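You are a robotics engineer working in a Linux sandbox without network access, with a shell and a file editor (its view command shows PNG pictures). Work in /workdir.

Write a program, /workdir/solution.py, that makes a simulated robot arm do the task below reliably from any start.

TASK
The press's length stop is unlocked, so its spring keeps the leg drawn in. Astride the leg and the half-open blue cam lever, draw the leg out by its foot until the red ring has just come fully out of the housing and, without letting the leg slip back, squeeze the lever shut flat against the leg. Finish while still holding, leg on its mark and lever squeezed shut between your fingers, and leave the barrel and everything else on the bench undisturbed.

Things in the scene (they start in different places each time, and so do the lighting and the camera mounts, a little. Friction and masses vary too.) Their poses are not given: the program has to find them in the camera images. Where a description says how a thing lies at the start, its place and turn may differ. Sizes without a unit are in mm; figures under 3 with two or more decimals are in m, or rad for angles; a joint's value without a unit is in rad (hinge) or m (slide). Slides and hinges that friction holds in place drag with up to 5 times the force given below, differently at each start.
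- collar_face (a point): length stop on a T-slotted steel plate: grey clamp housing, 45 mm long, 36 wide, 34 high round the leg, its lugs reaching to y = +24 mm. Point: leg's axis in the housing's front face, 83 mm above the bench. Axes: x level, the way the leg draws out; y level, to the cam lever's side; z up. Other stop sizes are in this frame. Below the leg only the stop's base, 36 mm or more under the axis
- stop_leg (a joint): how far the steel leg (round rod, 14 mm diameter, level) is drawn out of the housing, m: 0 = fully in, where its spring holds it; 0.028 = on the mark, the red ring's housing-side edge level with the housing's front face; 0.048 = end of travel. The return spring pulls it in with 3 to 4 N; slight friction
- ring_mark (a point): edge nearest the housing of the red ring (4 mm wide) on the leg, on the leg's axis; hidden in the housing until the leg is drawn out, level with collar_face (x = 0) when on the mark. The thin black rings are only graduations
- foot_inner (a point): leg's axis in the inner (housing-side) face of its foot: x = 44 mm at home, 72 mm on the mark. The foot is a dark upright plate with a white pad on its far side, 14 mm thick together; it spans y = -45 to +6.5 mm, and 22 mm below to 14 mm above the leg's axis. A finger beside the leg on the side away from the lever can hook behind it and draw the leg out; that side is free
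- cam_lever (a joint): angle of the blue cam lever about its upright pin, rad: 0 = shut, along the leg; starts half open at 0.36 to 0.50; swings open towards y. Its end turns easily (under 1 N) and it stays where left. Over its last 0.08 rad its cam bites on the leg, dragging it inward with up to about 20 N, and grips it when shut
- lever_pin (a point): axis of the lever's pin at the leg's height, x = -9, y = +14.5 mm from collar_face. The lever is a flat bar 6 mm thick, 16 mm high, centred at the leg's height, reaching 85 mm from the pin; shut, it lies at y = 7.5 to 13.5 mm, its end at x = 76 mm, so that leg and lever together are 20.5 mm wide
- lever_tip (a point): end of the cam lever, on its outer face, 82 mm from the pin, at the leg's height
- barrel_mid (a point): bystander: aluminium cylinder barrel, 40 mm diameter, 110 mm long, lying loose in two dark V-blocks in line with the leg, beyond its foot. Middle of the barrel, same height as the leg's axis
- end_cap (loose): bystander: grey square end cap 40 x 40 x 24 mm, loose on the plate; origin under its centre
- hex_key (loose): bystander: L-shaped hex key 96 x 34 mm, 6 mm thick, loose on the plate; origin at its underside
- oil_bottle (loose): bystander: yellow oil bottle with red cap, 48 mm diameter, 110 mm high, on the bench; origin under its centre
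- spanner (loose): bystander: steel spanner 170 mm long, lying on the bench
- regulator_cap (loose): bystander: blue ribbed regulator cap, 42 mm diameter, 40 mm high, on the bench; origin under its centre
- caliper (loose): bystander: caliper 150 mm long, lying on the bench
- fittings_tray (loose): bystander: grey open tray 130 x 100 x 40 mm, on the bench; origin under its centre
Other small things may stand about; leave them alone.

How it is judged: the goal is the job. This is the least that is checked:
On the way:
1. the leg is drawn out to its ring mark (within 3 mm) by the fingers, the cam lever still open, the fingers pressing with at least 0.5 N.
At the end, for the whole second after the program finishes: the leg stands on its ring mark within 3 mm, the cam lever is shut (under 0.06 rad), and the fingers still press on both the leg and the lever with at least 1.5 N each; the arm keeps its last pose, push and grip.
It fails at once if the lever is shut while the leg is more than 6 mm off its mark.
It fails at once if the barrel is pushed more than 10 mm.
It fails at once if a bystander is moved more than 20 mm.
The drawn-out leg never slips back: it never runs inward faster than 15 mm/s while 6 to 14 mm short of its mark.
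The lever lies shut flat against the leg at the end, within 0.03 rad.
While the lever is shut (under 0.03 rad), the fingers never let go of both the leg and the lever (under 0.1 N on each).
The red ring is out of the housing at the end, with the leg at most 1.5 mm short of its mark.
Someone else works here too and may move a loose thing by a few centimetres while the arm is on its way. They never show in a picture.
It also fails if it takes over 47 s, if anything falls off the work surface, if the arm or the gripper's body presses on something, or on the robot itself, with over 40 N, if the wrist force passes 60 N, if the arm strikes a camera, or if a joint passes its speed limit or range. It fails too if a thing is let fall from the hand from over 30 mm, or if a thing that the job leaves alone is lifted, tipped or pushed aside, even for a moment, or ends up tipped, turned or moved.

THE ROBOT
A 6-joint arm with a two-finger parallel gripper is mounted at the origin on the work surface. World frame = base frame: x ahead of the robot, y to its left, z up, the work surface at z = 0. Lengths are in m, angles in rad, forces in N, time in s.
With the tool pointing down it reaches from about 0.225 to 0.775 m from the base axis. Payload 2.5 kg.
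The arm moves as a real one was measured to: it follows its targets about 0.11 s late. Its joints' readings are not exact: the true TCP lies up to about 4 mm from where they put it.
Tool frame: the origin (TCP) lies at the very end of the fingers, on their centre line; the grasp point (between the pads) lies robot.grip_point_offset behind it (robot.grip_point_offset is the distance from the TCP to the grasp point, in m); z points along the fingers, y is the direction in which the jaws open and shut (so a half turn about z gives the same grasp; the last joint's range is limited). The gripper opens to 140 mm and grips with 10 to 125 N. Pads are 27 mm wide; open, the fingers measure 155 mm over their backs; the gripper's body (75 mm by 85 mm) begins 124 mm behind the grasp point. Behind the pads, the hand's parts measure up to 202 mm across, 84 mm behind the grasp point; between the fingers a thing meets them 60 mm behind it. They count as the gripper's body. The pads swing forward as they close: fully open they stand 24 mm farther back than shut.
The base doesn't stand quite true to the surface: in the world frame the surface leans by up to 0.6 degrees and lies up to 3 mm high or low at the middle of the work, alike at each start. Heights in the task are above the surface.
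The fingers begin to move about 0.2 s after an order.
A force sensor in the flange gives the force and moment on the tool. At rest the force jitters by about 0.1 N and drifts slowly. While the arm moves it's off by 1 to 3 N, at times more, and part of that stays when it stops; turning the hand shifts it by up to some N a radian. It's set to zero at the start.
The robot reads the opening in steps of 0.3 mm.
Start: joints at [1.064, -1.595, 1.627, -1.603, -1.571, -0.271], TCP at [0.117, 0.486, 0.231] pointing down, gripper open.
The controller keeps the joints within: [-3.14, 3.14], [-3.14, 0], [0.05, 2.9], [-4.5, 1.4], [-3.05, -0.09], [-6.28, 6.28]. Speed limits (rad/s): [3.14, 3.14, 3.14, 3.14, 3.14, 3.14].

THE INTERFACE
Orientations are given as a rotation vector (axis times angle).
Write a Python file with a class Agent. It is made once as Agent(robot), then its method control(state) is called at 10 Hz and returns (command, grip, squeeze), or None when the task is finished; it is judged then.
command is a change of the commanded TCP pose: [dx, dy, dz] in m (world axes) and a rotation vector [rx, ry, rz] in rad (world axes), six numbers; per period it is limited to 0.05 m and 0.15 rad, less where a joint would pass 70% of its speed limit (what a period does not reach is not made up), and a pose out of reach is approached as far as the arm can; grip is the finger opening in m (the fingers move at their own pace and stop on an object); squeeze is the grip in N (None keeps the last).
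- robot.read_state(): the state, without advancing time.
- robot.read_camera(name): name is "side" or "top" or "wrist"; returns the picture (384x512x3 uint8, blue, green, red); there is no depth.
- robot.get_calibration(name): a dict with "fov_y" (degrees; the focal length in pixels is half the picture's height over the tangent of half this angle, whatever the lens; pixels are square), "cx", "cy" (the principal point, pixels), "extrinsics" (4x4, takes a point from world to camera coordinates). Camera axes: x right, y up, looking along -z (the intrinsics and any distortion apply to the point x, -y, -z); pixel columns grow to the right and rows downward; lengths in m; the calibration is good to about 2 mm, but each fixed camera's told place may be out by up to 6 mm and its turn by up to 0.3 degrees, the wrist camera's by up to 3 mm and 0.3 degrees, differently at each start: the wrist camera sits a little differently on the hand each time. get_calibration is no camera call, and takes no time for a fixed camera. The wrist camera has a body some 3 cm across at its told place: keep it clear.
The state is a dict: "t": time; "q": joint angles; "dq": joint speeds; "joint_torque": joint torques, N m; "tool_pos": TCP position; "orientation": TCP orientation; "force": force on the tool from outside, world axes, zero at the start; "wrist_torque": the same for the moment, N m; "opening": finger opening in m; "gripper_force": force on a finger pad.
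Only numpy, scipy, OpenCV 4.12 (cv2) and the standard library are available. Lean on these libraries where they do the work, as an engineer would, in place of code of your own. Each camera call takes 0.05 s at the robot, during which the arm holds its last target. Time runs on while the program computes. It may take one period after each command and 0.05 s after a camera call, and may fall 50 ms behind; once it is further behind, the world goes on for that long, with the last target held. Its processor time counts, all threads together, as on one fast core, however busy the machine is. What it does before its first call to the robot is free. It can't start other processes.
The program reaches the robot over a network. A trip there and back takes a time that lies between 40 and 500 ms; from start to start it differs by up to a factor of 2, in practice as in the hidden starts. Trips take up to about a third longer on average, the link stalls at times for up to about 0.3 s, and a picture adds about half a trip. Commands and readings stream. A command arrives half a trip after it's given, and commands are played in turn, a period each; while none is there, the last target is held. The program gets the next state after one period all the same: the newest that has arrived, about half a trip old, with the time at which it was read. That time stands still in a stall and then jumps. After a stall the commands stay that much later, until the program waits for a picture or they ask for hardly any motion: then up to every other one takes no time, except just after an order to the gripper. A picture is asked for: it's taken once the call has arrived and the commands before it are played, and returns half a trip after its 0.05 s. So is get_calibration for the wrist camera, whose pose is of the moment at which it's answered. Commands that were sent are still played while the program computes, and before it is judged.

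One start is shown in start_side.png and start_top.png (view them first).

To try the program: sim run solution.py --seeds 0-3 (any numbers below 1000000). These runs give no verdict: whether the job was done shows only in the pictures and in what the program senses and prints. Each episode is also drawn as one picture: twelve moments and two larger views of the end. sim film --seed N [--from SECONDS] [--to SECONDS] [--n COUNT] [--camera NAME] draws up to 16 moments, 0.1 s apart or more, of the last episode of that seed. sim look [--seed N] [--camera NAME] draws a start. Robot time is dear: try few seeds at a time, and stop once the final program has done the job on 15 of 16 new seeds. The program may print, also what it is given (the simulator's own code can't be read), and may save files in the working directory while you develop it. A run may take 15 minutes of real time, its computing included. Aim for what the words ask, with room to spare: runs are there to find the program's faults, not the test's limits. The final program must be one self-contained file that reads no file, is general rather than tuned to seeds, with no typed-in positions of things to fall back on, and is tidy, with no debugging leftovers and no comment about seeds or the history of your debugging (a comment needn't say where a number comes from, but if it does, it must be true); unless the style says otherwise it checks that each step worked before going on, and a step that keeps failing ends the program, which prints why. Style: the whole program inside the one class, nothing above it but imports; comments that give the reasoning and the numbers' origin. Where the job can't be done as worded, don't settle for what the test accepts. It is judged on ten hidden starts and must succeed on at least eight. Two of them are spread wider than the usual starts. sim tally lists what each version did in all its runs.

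View /workdir/start_side.png

View /workdir/start_top.png

```bash
cd /workdir; ls -la; sim --help; sim run --help; sim look --help; sim film --help; nproc; python3 -V
```

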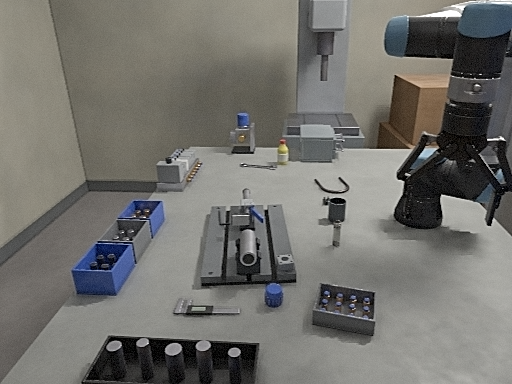

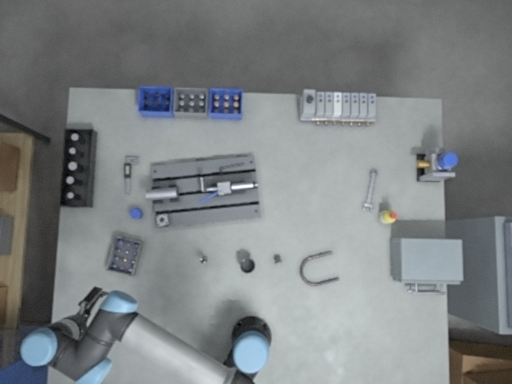

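```text
total 540
drwxr-xr-x  3 agent agent   4096 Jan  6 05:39 .
drwxr-xr-x 23 root  root    4096 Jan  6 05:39 ..
drwxr-xr-x  2 agent agent   4096 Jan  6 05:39 pics
-rw-r--r--  1 agent agent 303851 Jan  1  1970 start_side.png
-rw-r--r--  1 agent agent 232491 Jan  1  1970 start_top.png
usage: sim [-h] {run,look,film,tally} ...

positional arguments:
  {run,look,film,tally}

options:
  -h, --help            show this help message and exit
usage: sim run [-h] [--seeds SEEDS] [--film] program

positional arguments:
  program

options:
  -h, --help     show this help message and exit
  --seeds SEEDS
  --film
usage: sim look [-h] [--seed SEED] [--camera CAMERA]

options:
  -h, --help       show this help message and exit
  --seed SEED
  --camera CAMERA
usage: sim film [-h] [--seed SEED] [--from START] [--to STOP] [--n N]
                [--camera CAMERA]

options:
  -h, --help       show this help message and exit
  --seed SEED
  --from START
  --to STOP
  --n N
  --camera CAMERA
4
Python 3.13.15
```

```bash
cd /workdir; for s in 0 1 2 3 4 5; do sim look --seed $s --camera top; done; sim look --seed 0 --camera wrist; sim look --seed 0; ls pics; sim tally; python3 -c "import cv2,scipy,numpy;print(cv2.__version__,scipy.__version__,numpy.__version__)"; pip list 2>/dev/null
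```

```text
picture: /workdir/pics/look_1.png
picture: /workdir/pics/look_2.png
picture: /workdir/pics/look_3.png
picture: /workdir/pics/look_4.png
picture: /workdir/pics/look_5.png
picture: /workdir/pics/look_6.png
picture: /workdir/pics/look_7.png
picture: /workdir/pics/look_8.png
look_1.png
look_2.png
look_3.png
look_4.png
look_5.png
look_6.png
look_7.png
look_8.png
no runs yet
4.12.0 1.16.1 2.3.5
```

```bash
cd /workdir; python3 -c "
import cv2,numpy as np
ims=[cv2.imread(f'pics/look_{i}.png') for i in range(1,9)]
print([i.shape for i in ims])
cv2.imwrite('m.png',np.vstack([np.hstack(ims[0:3]),np.hstack(ims[3:6])]))
"
```

View /workdir/m.png

View /workdir/pics/look_7.png

```text
[(384, 512, 3), (384, 512, 3), (384, 512, 3), (384, 512, 3), (384, 512, 3), (384, 512, 3), (384, 512, 3), (384, 512, 3)]
```

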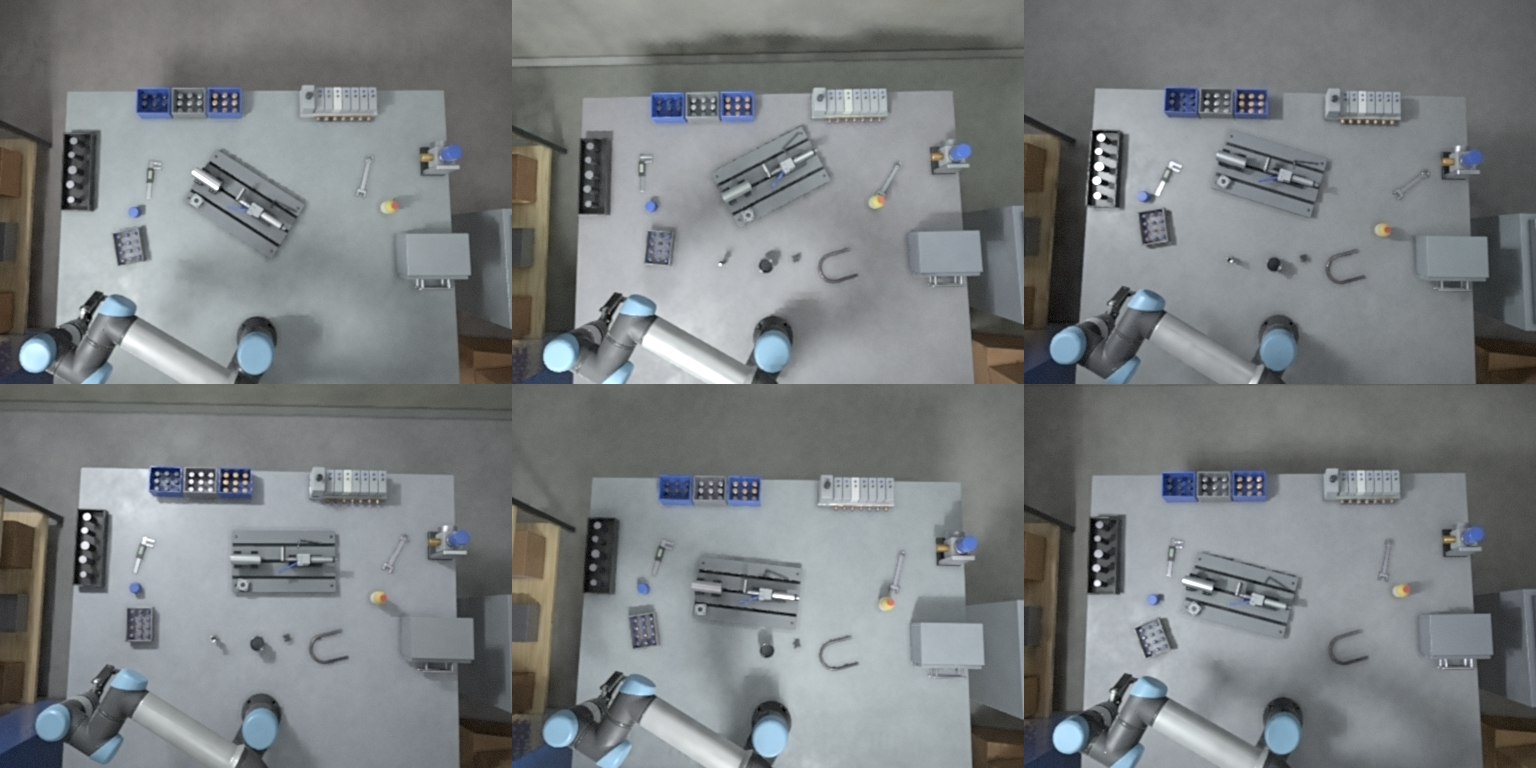

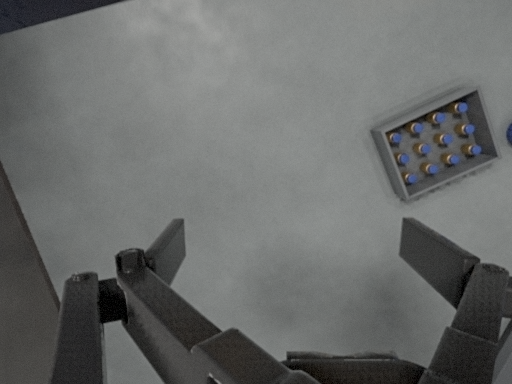

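```bash
cd /workdir; mkdir -p dev data; cat > dev/probe0.py <<'E'
import numpy as np, pickle, time
class Agent:
    def __init__(s, robot):
        s.r=robot
        np.set_printoptions(precision=4,suppress=True)
        print(robot.grip_point_offset, [a for a in dir(robot) if not a.startswith('_')])
        print(robot.read_state())
        d={}
        for n in ('top','side','wrist'):
            c=robot.get_calibration(n); print(n,c, np.linalg.inv(c['extrinsics']))
            d[n]=(c,robot.read_camera(n))
        d['state']=robot.read_state(); print(d['state']['t'])
        pickle.dump(d,open('/workdir/data/p0_%d.pkl'%int(time.time()*10),'wb'))
    def control(s,st):
        return None
E
sim run dev/probe0.py --seeds 0; ls data
```

```text
seed 0: ran (2.42 s)
  peaks (forces smoothed over 0.04 s; joint_speed as a share of its limit): {'wrist_N': 0.03, 'joint_speed': 0.0}
  printed:
    0.0188 ['IKError', 'get_calibration', 'grip_point_offset', 'read_camera', 'read_state']
    {'t': 0.0, 'q': array([ 1.0637, -1.5945,  1.6272, -1.6035, -1.5708, -0.2713]), 'dq': array([ 0.0001, -0.0002, -0.0001, -0.0008, -0.0004,  0.0002]), 'joint_torque': array([ -0.0292, -22.5898, -23.711 ,  -2.6473,  -0.0128,   0.0027]), 'tool_pos': array([0.1168, 0.4862, 0.2312]), 'orientation': array([2.4673, 1.9447, 0.    ]), 'force': array([0., 0., 0.]), 'wrist_torque': array([-0.    , -0.0007,  0.0004]), 'gripper_force': 0.0, 'opening': 0.140007}
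    top {'fov_y': 50.85547394286326, 'cx': 258.29039087478435, 'cy': 192.43688936932054, 'extrinsics': array([[-0.0073, -1.    , -0.0067, -0.0038],
           [ 0.9946, -0.008 ,  0.1038, -0.5415],
           [-0.1038, -0.0059,  0.9946, -1.5053],
           [ 0.    ,  0.    ,  0.    ,  1.    ]])} [[-0.0073  0.9946 -0.1038  0.3822]
     [-1.     -0.008  -0.0059 -0.017 ]
     [-0.0067  0.1038  0.9946  1.5533]
     [ 0.      0.      0.      1.    ]]
    side {'fov_y': 51.76724429793793, 'cx': 259.93065419532894, 'cy': 191.42340742861006, 'extrinsics': array([[-0.9954, -0.0942,  0.0197,  0.5339],
           [ 0.057 , -0.4117,  0.9095, -0.0988],
           [-0.0776,  0.9064,  0.4152, -1.2986],
           [ 0.    ,  0.    ,  0.    ,  1.    ]])} [[-0.9954  0.057  -0.0776  0.4363]
     [-0.0942 -0.4117  0.9064  1.1867]
     [ 0.0197  0.9095  0.4152  0.6185]
     [ 0.      0.      0.      1.    ]]
    wrist {'fov_y': 61.517592429898414, 'cx': 256.7724712664511, 'cy': 191.9148666461359, 'extrinsics': array([[ 0.9724, -0.2334,  0.0006,  0.0227],
           [ 0.2278,  0.9485, -0.2203, -0.4587],
           [ 0.0508,  0.2143,  0.9754, -0.5695],
           [ 0.    ,  0.    ,  0.    ,  1.    ]])} [[ 0.9724  0.2278  0.0508  0.1113]
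     [-0.2334  0.9485  0.2143  0.5624]
     [ 0.0006 -0.2203  0.9754  0.4544]
     [ 0.      0.      0.      1.    ]]
    1.0333
1 run
p0_17992140197.pkl
```

```bash
cd /workdir; python3 -c "
import cv2,numpy as np
ims=[cv2.resize(cv2.imread(f'pics/look_{i}.png')[110:270,170:350],None,fx=3,fy=3,interpolation=cv2.INTER_CUBIC) for i in range(1,7)]
cv2.imwrite('m.png',np.vstack([np.hstack(ims[0:3]),np.hstack(ims[3:6])]))
import pickle,glob
d=pickle.load(open(glob.glob('data/p0*')[0],'rb'))
c=d['top'][0];T=np.linalg.inv(c['extrinsics']);f=192/np.tan(np.radians(c['fov_y']/2))
for u,v in [(256,211),(205,180),(238,208),(287,228)]:
  r=T[:3,:3]@[(u-c['cx'])/f,-(v-c['cy'])/f,-1];print(T[:3,3]+r*(0.09-T[2,3])/r[2])
"
```

View /workdir/m.png

```text
[4.67378198e-01 4.35949656e-04 9.00000000e-02]
[0.58229302 0.18623956 0.09      ]
[0.47877965 0.06569992 0.09      ]
[ 0.40513529 -0.11100801  0.09      ]
```

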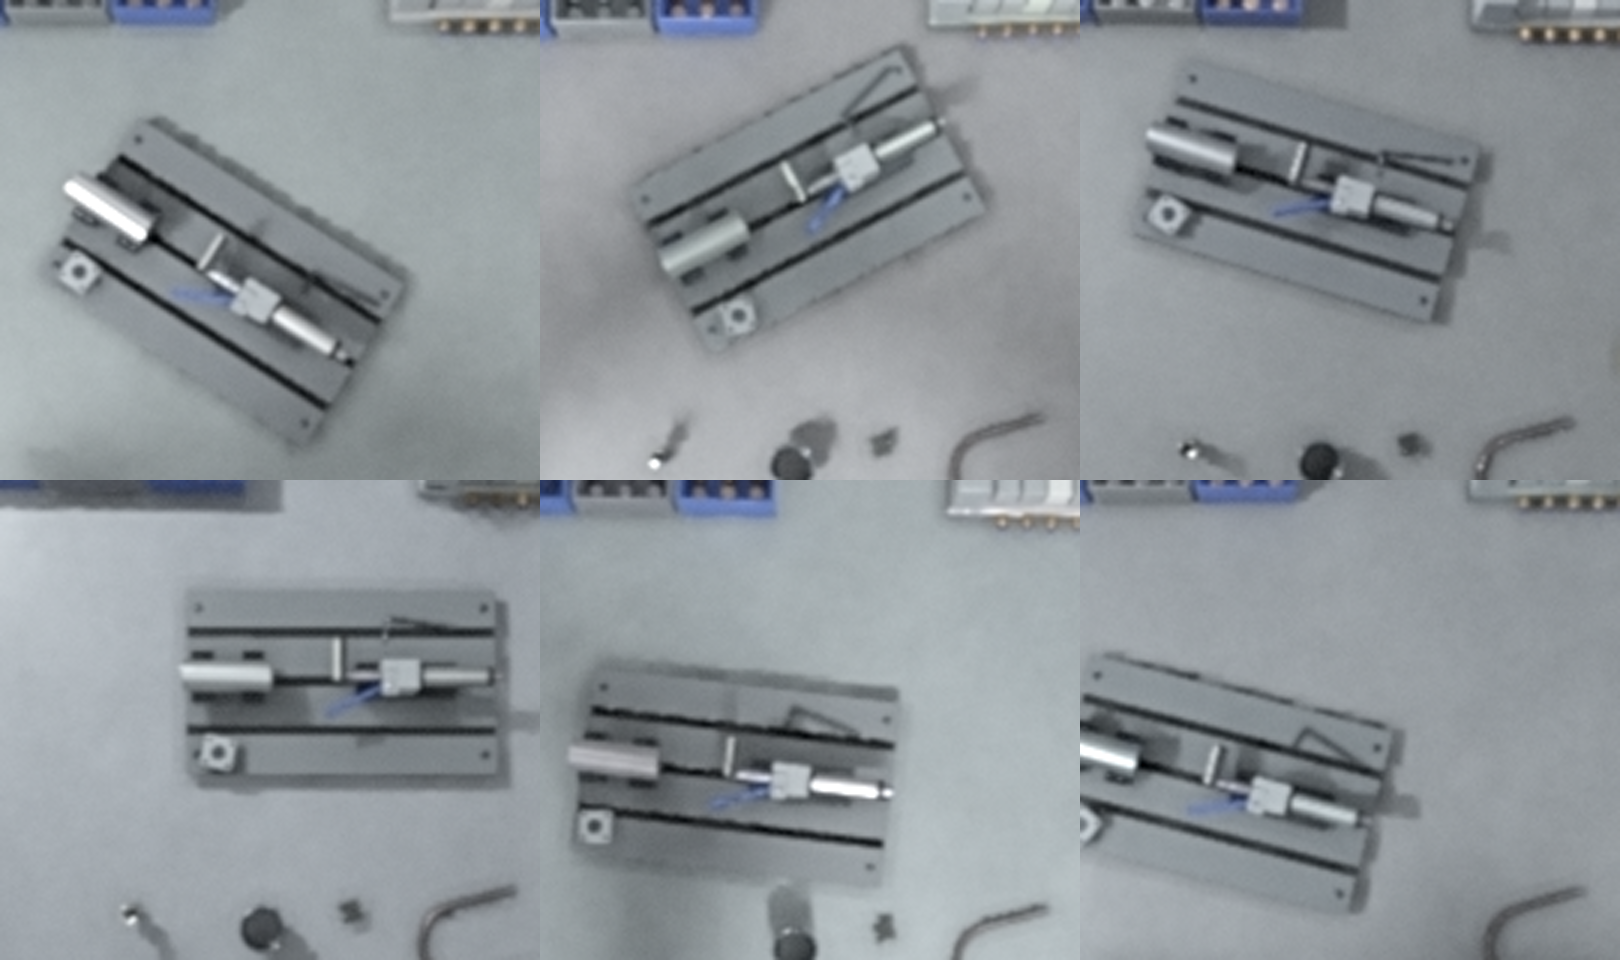

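```bash
cd /workdir; cat > dev/probe1.py <<'E'
import numpy as np, pickle, time
from scipy.spatial.transform import Rotation as R
class Agent:
    def __init__(s, robot):
        s.r=robot; s.st=robot.read_state(); s.p=s.st['tool_pos'].copy(); s.R=R.from_rotvec(s.st['orientation']); s.g=0.14
        s.gen=s.run(); s.shots=[]; s.log=[]
    def control(s,st):
        s.st=st; s.log.append((st,s.p.copy()))
        return next(s.gen,None)
    def move(s,p,yaw,T):
        Rt=R.from_euler('z',yaw)*R.from_euler('x',np.pi)
        dp=p-s.p; dr=(Rt*s.R.inv()).as_rotvec(); n=int(T*10)
        u=np.linspace(0,1,n+1); w=np.diff(3*u**2-2*u**3)
        for k in w:
            s.p=s.p+dp*k
            yield np.r_[dp*k,dr*k],s.g,20
        s.R=Rt
    def hold(s,n):
        for i in range(n): yield np.zeros(6),s.g,20
    def shot(s):
        yield from s.hold(5)
        im=s.r.read_camera('wrist'); c=s.r.get_calibration('wrist'); st=s.r.read_state()
        s.shots.append((im,c,st)); print(st['t'],st['tool_pos']-s.p,st['force'],st['opening'])
    def run(s):
        np.set_printoptions(precision=4,suppress=True)
        o=np.array([0.477,0.02,0.083]); a=np.radians(59); X=np.array([np.cos(a),np.sin(a),0]);Y=np.array([-X[1],X[0],0]);Z=np.array([0,0,1.])
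        yield from s.move(o+0.022*X+0.14*Z,a,2.5); yield from s.shot()
        yield from s.move(o+0.022*X+0.04*Z,a,1); yield from s.shot()
        yield from s.move(o+0.022*X+0.14*Z,a-1.5,1.6)
        yield from s.move(o+0.022*X+0.14*Z,a-np.pi,1.8); yield from s.shot()
        yield from s.move(o+0.06*X+0.04*Z,a-np.pi,1); yield from s.shot()
        yield from s.move(o+0.022*X+0.04*Z,a-np.pi,1); yield from s.shot()
        for g in (0.08,0.05,0.02):
            s.g=g; yield from s.hold(5); yield from s.shot()
        pickle.dump((s.shots,s.log),open('/workdir/data/p1.pkl','wb'))
E
sim run dev/probe1.py --seeds 0; python3 -c "
import cv2,numpy as np,pickle
sh,log=pickle.load(open('data/p1.pkl','rb'))
ims=[s[0] for s in sh]+[sh[0][0]*0]
cv2.imwrite('m.png',np.vstack([np.hstack(ims[0:3]),np.hstack(ims[3:6]),np.hstack(ims[6:9])]))
"
```

View /workdir/m.png

```text
seed 0: ran (19.65 s)
  peaks (forces smoothed over 0.04 s; joint_speed as a share of its limit): {'wrist_N': 0.83, 'joint_speed': 0.44}
  printed:
    3.4083 [-0.  0. -0.] [ 0.9255 -0.4895 -0.6849] 0.140007
    5.3917 [-0.  0.  0.] [ 0.7807 -0.3643 -0.0622] 0.140007
    9.775 [-0.  0. -0.] [ -4.4151 -10.367   -0.311 ] 0.140007
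    11.75 [-0.  0.  0.] [ -4.0893 -10.2781  -0.6334] 0.140007
    13.7667 [-0.  0.  0.] [-3.3626 -9.6602  0.1443] 0.140007
    15.2417 [-0.  0.  0.] [-3.1076 -9.6948 -0.0496] 0.080004
    16.7583 [-0.  0.  0.] [-3.3941 -9.5528 -0.0937] 0.049833
    18.2583 [-0.  0.  0.] [-3.2749 -9.8539  0.0191] 0.020001
seed 0 drawn, picture: /workdir/pics/film_2_0.png
1 run
```

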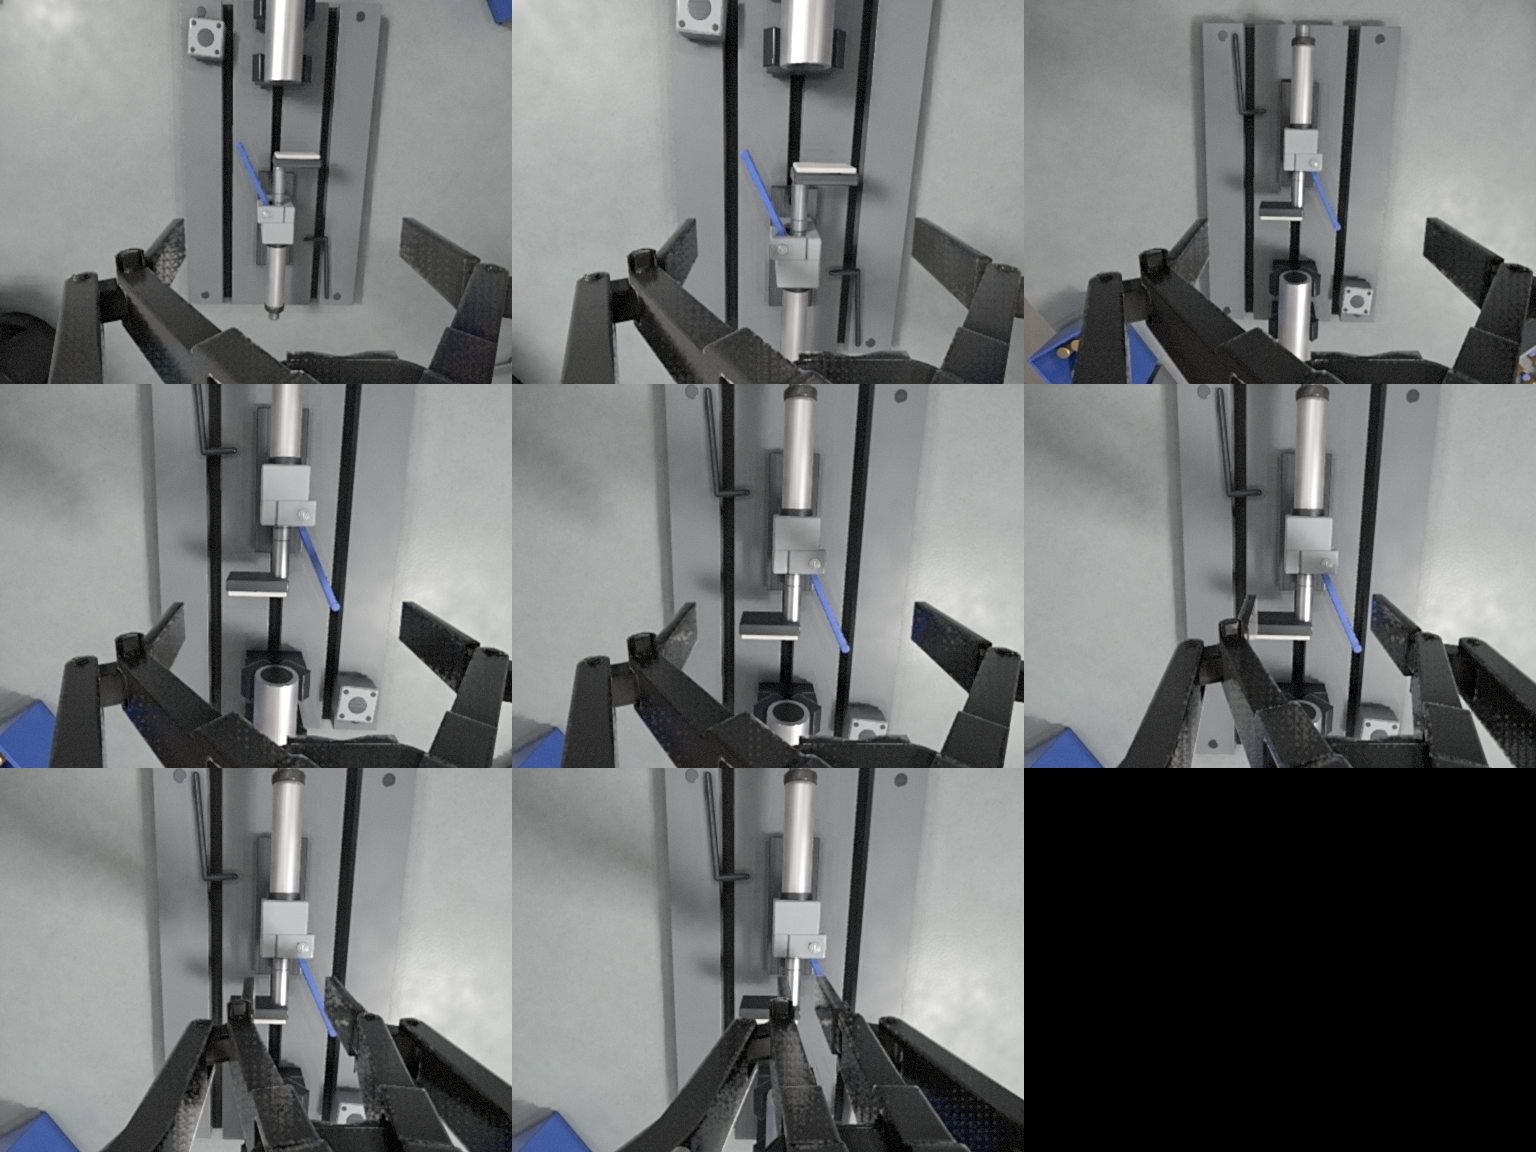

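```bash
cd /workdir; cat > dev/rect.py <<'E'
import cv2,numpy as np,pickle
def proj(c,P):
    f=192/np.tan(np.radians(c['fov_y']/2)); E=c['extrinsics']; q=P@E[:3,:3].T+E[:3,3]
    return np.stack([c['cx']+f*q[...,0]/-q[...,2],c['cy']-f*q[...,1]/-q[...,2]],-1)
def rect(im,c,o,a,z,xr,yr,res):
    X=np.array([np.cos(a),np.sin(a),0]);Y=np.array([-X[1],X[0],0])
    xs=np.arange(*xr,res); ys=np.arange(yr[1],yr[0],-res)
    P=o+xs[None,:,None]*X+ys[:,None,None]*Y+np.array([0,0,z])
    uv=proj(c,P).astype(np.float32)
    return cv2.remap(im,uv[...,0],uv[...,1],cv2.INTER_CUBIC)
E
python3 -c "
import sys;sys.path.insert(0,'dev')
from rect import *
sh,log=pickle.load(open('data/p1.pkl','rb'))
a=cv2.resize(sh[4][0][100:290,210:360],None,fx=5,fy=5,interpolation=cv2.INTER_CUBIC)
b=cv2.resize(sh[1][0][130:320,215:365],None,fx=5,fy=5,interpolation=cv2.INTER_CUBIC)
cv2.imwrite('m.png',np.hstack([a,b]))
o=np.array([0.477,0.02,0.083]);
cv2.imwrite('m2.png',np.vstack([rect(sh[i][0],sh[i][1],o,np.radians(59),0.017,(-.07,.09),(-.05,.05),.00025) for i in (0,2,4)]))
from scipy.spatial.transform import Rotation as R
np.set_printoptions(precision=4,suppress=True)
for im,c,st in sh:
  T=np.eye(4);T[:3,:3]=R.from_rotvec(st['orientation']).as_matrix();T[:3,3]=st['tool_pos']
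  M=np.linalg.inv(c['extrinsics']@T);print(M[:3,3],R.from_matrix(M[:3,:3]).as_rotvec())
for st,p in log[:60]: print(st['t'],st['tool_pos']-p,st['force'])
"
```

View /workdir/m.png

View /workdir/m2.png

```text
[ 0.0728 -0.0232 -0.2232] [2.1039 2.1035 0.2339]
[ 0.0728 -0.0232 -0.2232] [2.1039 2.1035 0.2339]
[ 0.0728 -0.0232 -0.2232] [2.1039 2.1035 0.2339]
[ 0.0728 -0.0232 -0.2232] [2.1039 2.1035 0.2339]
[ 0.0728 -0.0232 -0.2232] [2.1039 2.1035 0.2339]
[ 0.0728 -0.0232 -0.2232] [2.1039 2.1035 0.2339]
[ 0.0728 -0.0232 -0.2232] [2.1039 2.1035 0.2339]
[ 0.0728 -0.0232 -0.2232] [2.1039 2.1035 0.2339]
0.0 [0. 0. 0.] [0. 0. 0.]
0.0083 [-0.0017  0.0021  0.    ] [-0.3497 -0.0335  0.0309]
0.1167 [-0.0068  0.0081  0.0001] [ 0.1943  0.0102 -0.0482]
0.2167 [-0.0141  0.017   0.0003] [-0.7693  0.4713 -0.0987]
0.2667 [-0.0239  0.0287  0.0005] [-0.7506  0.1411 -0.2747]
0.4083 [-0.0301  0.0363  0.0006] [-1.3366  0.2112  0.3811]
0.525 [-0.0372  0.0449  0.0008] [-0.9992  0.9241 -1.4619]
0.6083 [-0.0459  0.0554  0.001 ] [-1.0174  0.8304  0.1845]
0.725 [-0.0493  0.0598  0.0011] [-1.0467 -0.2189 -0.5542]
0.8167 [-0.0552  0.067   0.0013] [-1.8465  0.5901  0.6012]
0.9083 [-0.0606  0.0736  0.0014] [-0.5463 -0.1928 -1.2373]
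1.0167 [-0.0621  0.0756  0.0015] [ 0.8459  0.6021 -0.5058]
1.1083 [-0.066   0.0804  0.0016] [ 0.2367  1.1137 -0.896 ]
1.2167 [-0.0656  0.08    0.0016] [ 1.6157  0.7805 -1.3466]
1.3 [-0.0697  0.0851  0.0016] [-1.4819  0.0982 -0.3963]
1.4167 [-0.0657  0.0804  0.0016] [-0.3306  0.571  -1.3934]
1.525 [-0.0627  0.0767  0.0015] [-0.3549  0.8097  0.53  ]
1.6167 [-0.0625  0.0765  0.0014] [0.4487 0.7225 0.6432]
1.7167 [-0.0596  0.0729  0.0014] [ 1.5836  1.7372 -0.6872]
1.8167 [-0.0559  0.0683  0.0013] [ 0.8309  0.2498 -1.2356]
1.9083 [-0.0529  0.0646  0.0013] [ 1.5132 -0.755  -0.3111]
2.0167 [-0.0459  0.056   0.0011] [ 0.7148 -0.1314 -0.038 ]
2.1167 [-0.0396  0.0482  0.0009] [ 0.191  -0.4713  0.4515]
2.2167 [-0.0324  0.0394  0.0008] [-0.5031 -1.1138 -0.3301]
2.325 [-0.0234  0.0284  0.0005] [ 1.4818  0.031  -0.0879]
2.425 [-0.0147  0.0178  0.0003] [ 1.1954 -0.3327 -0.7228]
2.5167 [-0.0075  0.0091  0.0001] [ 1.2071 -1.0243 -0.5672]
2.6167 [-0.0026  0.0031 -0.    ] [ 1.8183 -0.5306 -0.4568]
2.7083 [-0.0006  0.0006 -0.    ] [ 1.2815 -0.4475 -0.7587]
2.8167 [-0.0001  0.     -0.    ] [ 1.3557 -0.4829 -0.6777]
2.9167 [-0. -0. -0.] [ 1.078  -0.1096 -0.6238]
3.5083 [-0.      0.      0.0028] [ 1.1861 -0.259  -0.7773]
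3.6083 [-0.     -0.      0.0104] [ 0.9016 -0.2188 -0.6605]
3.7167 [ 0.0001 -0.      0.0204] [ 0.9861 -0.1368 -0.376 ]
3.8167 [ 0.0001 -0.      0.0295] [ 2.2778 -0.6364  0.4622]
3.8917 [ 0.0002 -0.      0.0381] [ 1.6081 -0.315  -0.1166]
4.0083 [ 0.0002 -0.      0.0396] [1.3908 0.6291 0.0787]
4.1083 [ 0.0002 -0.      0.0404] [ 1.8972 -0.6719  0.7462]
4.2167 [ 0.0002 -0.      0.036 ] [ 2.2326 -0.9647  0.7562]
4.3167 [ 0.0001 -0.      0.0293] [ 1.0883 -0.0003 -0.564 ]
4.4 [ 0.     -0.      0.0212] [ 0.2588 -0.1201 -0.4025]
4.5 [-0.0001  0.      0.0105] [ 1.5113 -0.6019 -0.3108]
4.6 [-0.0002  0.      0.0035] [ 1.4492 -0.0536 -0.5285]
4.7083 [-0.0001  0.      0.0005] [ 0.8572 -0.4247  0.0004]
4.8167 [-0.  0.  0.] [ 0.9931 -0.2773 -0.238 ]
4.9 [-0.  0.  0.] [ 1.0299 -0.1782 -0.2089]
5.475 [-0.      0.     -0.0011] [ 0.8224 -0.3548 -0.1244]
5.5917 [-0.      0.     -0.0043] [ 0.4922 -0.3013 -0.2875]
5.6917 [-0.      0.     -0.0088] [ 1.0648 -0.78   -0.0214]
5.8 [-0.0001  0.     -0.0135] [ 1.4185 -0.2569 -0.703 ]
5.8917 [-0.0001  0.     -0.0179] [ 1.7936 -1.6812 -0.1704]
6.0 [-0.      0.     -0.0207] [ 3.1683  0.1818 -0.2663]
6.1 [-0.      0.     -0.0231] [ 2.6782 -0.1031 -0.3972]
6.1917 [-0.     -0.     -0.0254] [ 2.6915 -2.8142 -0.4994]
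6.2833 [ 0.     -0.     -0.0269] [ 1.709  -2.1434 -0.6197]
6.4 [ 0.    -0.    -0.026] [ 3.1136 -2.9705 -1.3507]
6.4833 [ 0.     -0.     -0.0269] [ 2.8074 -3.9012 -0.4748]
6.6 [ 0.0001 -0.     -0.0237] [ 3.5764 -5.1623 -0.6682]
6.6833 [ 0.0001 -0.     -0.0226] [ 5.5557 -4.8286 -0.1176]
6.7917 [ 0.0001 -0.     -0.0185] [ 3.585  -5.9265 -0.7228]
```

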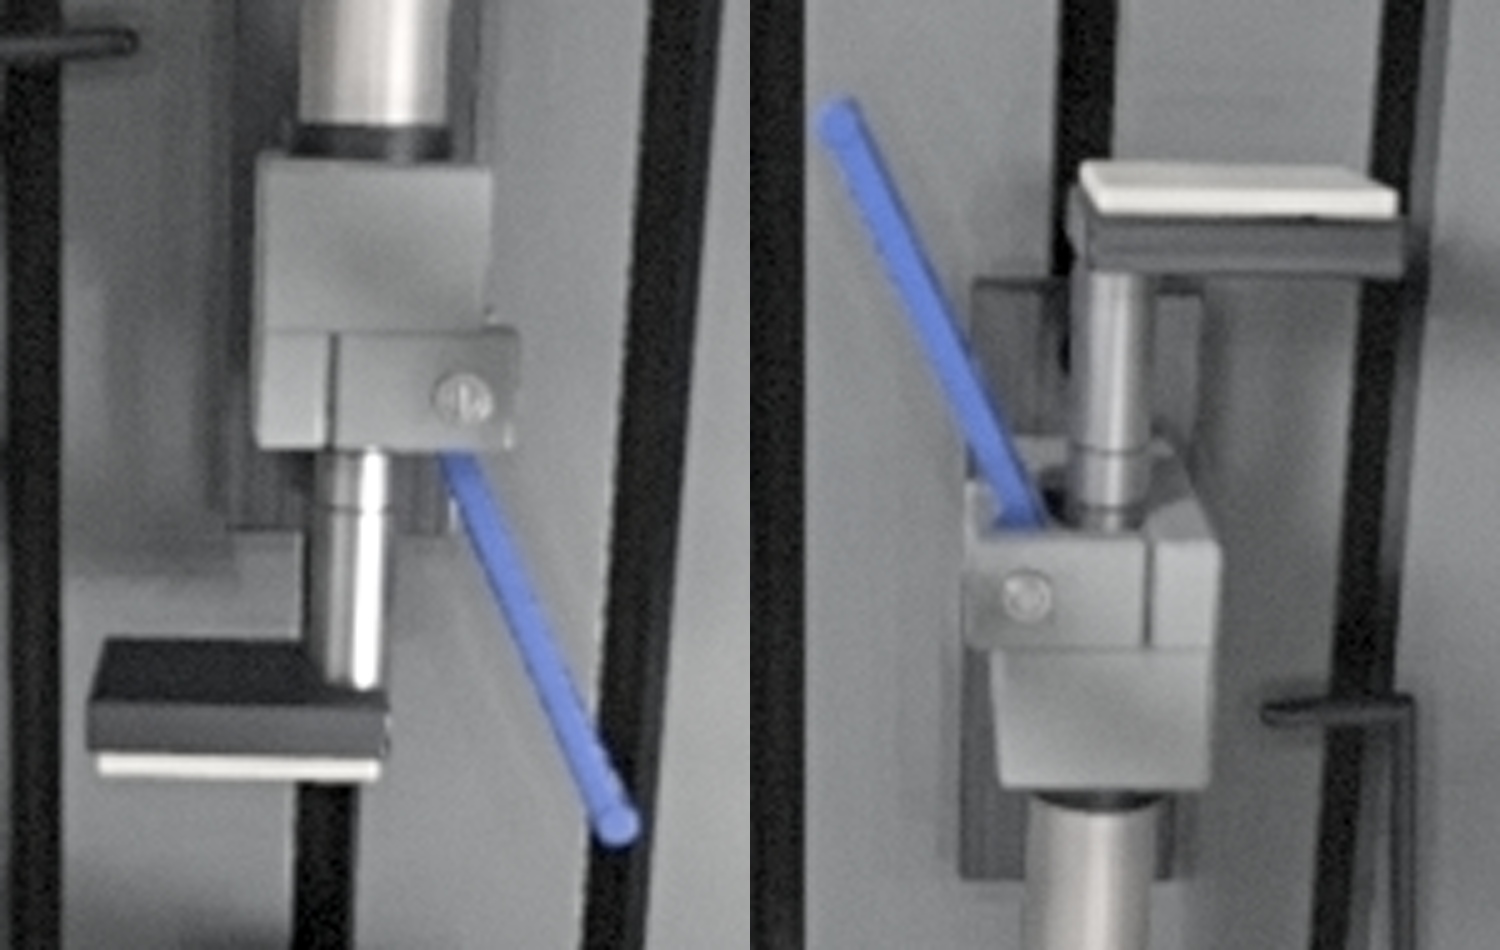

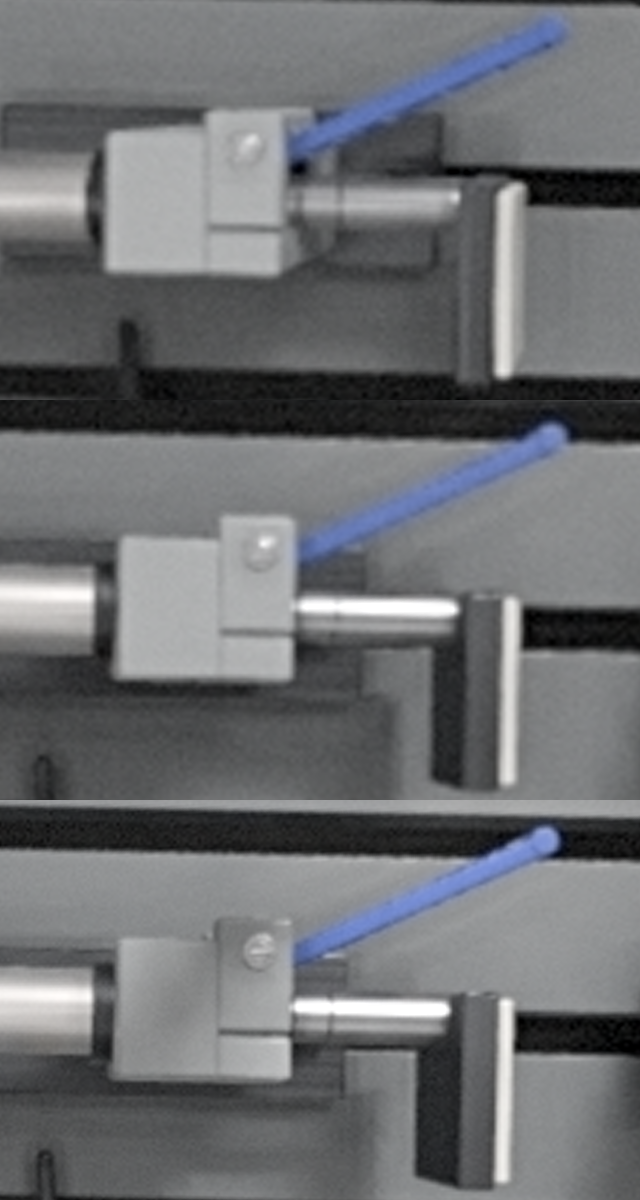

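```bash
cd /workdir; cat > dev/model.py <<'E'
import sys;sys.path.insert(0,'dev')
from rect import *
from scipy.optimize import least_squares
from scipy.ndimage import map_coordinates
np.set_printoptions(precision=2,suppress=True,linewidth=150)
sh,log=pickle.load(open('data/p1.pkl','rb'))
def W(p,P):
    a=p[3];Rm=np.array([[np.cos(a),-np.sin(a),0],[np.sin(a),np.cos(a),0],[0,0,1]]);return (np.asarray(P,float)@Rm.T+p[:3])/1000
def prof(i,p,a,b,n,ts):
    im,c,_=sh[i];g=im.mean(2)
    P=np.linspace(a,b,30)[:,None,:]+ts[None,:,None]*np.array(n)
    uv=proj(c,W(p,P));return map_coordinates(g,[uv[...,1],uv[...,0]],order=3).mean(0)
def edge(i,p,a,b,n,sg,r=2.5):
    ts=np.arange(-r,r,.05);d=np.gradient(prof(i,p,a,b,n,ts))*sg;return ts[np.argmax(d)]
X,Y=(1,0,0),(0,1,0)
E=dict(back=((-45,-9,17),(-45,9,17),X,1),front=((0,-17,17),(0,-9,17),X,-1),side=((-43,-18,17),(-2,-18,17),Y,1),side2=((-43,18,17),(-22,18,17),Y,-1),lug=((-17,24,17),(-2,24,17),Y,-1),
 padin=((54,-40,14),(54,0,14),X,1),padout=((58,-40,14),(58,0,14),X,-1),footin=((44,-40,14),(44,-10,14),X,1),footend=((45,-45,14),(53,-45,14),Y,-1),padend=((55,-44,14),(57,-44,14),Y,1),padend2=((55,5.5,14),(57,5.5,14),Y,-1))
for i in (2,3,4,0,1):
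    a=np.radians(59);o=np.array([477,20,83.])+np.array([np.cos(a),np.sin(a),0])*(3.2 if i>1 else 0)+np.array([-np.sin(a),np.cos(a),0])*(-2 if i>1 else -.7)
    p=np.r_[o,np.radians(58.3)]
    print(i,{k:round(float(edge(i,p,*v)),2) for k,v in E.items()})
    for z in (-55,-60):
      ts=np.arange(-85,85,.1)
      for x0,x1 in ((-40,-30),(90,100)):
        g=prof(i,p,(x0,0,z),(x1,0,z),Y,ts)<45
        print('  ',z,x0,ts[np.nonzero(np.diff(g.astype(int)))[0]])
E
python3 dev/model.py
```

```text
2 {'back': 1.3, 'front': 0.3, 'side': -0.3, 'side2': -0.8, 'lug': -1.05, 'padin': -0.85, 'padout': -0.55, 'footin': 0.2, 'footend': -0.45, 'padend': 0.7, 'padend2': -2.05}
   -55 -40 [-67.9 -56.3 -22.1 -18.8  57.6  69.5]
   -55 90 [-68.1 -57.8  -6.4   4.8  60.9  67.9]
   -60 -40 [-68.5 -56.7 -22.1 -18.7  58.5  70.6]
   -60 90 [-68.6 -58.2  -6.2   5.1  62.6  68.9]
3 {'back': 1.25, 'front': 0.3, 'side': -0.75, 'side2': -1.05, 'lug': -1.4, 'padin': -0.9, 'padout': -0.9, 'footin': 0.15, 'footend': -0.35, 'padend': 0.8, 'padend2': -2.5}
   -55 -40 [-68.5 -56.7  56.9  69.2]
   -55 90 [-67.5 -57.7  -6.5   4.7  56.1  58.9  63.   64.1]
   -60 -40 [-69.2 -57.3  58.2  70.6]
   -60 90 [-68.2 -58.3  -6.3   5.1  57.4  58.7]
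4 {'back': 0.2, 'front': -0.35, 'side': -0.75, 'side2': -1.05, 'lug': -2.2, 'padin': -1.65, 'padout': -1.75, 'footin': -0.6, 'footend': -0.2, 'padend': 1.1, 'padend2': -2.5}
   -55 -40 [-66.7 -55.9  57.2  69.5]
   -55 90 [-67.5 -57.6  -6.4   4.7]
   -60 -40 [-67.4 -56.4  58.5  70.9]
   -60 90 [-68.1 -58.1  -6.2   5.2]
0 {'back': 1.15, 'front': 0.05, 'side': 0.05, 'side2': 0.65, 'lug': -0.9, 'padin': -0.5, 'padout': -0.3, 'footin': 0.7, 'footend': 2.45, 'padend': 0.3, 'padend2': -1.3}
   -55 -40 [-68.  -56.2  57.5  69.2]
   -55 90 [-66.1 -57.6  -5.    5.3  56.1  67.5]
   -60 -40 [-68.9 -57.2  57.9  69.7]
   -60 90 [-67.2 -58.6  -5.3   5.1  56.4  68. ]
1 {'back': 2.1, 'front': 1.45, 'side': -0.3, 'side2': -0.4, 'lug': -1.15, 'padin': 0.35, 'padout': 0.3, 'footin': 1.5, 'footend': 2.45, 'padend': 0.2, 'padend2': -2.0}
   -55 -40 [-68.3 -67.5 -65.6 -56.5  56.7  67.8]
   -55 90 [-65.3 -57.8  -5.3   5.   55.5  66.8]
   -60 -40 [-66.5 -57.8  57.1  68.4]
   -60 90 [-66.7 -59.1  -5.8   4.7  56.   67.5]
```

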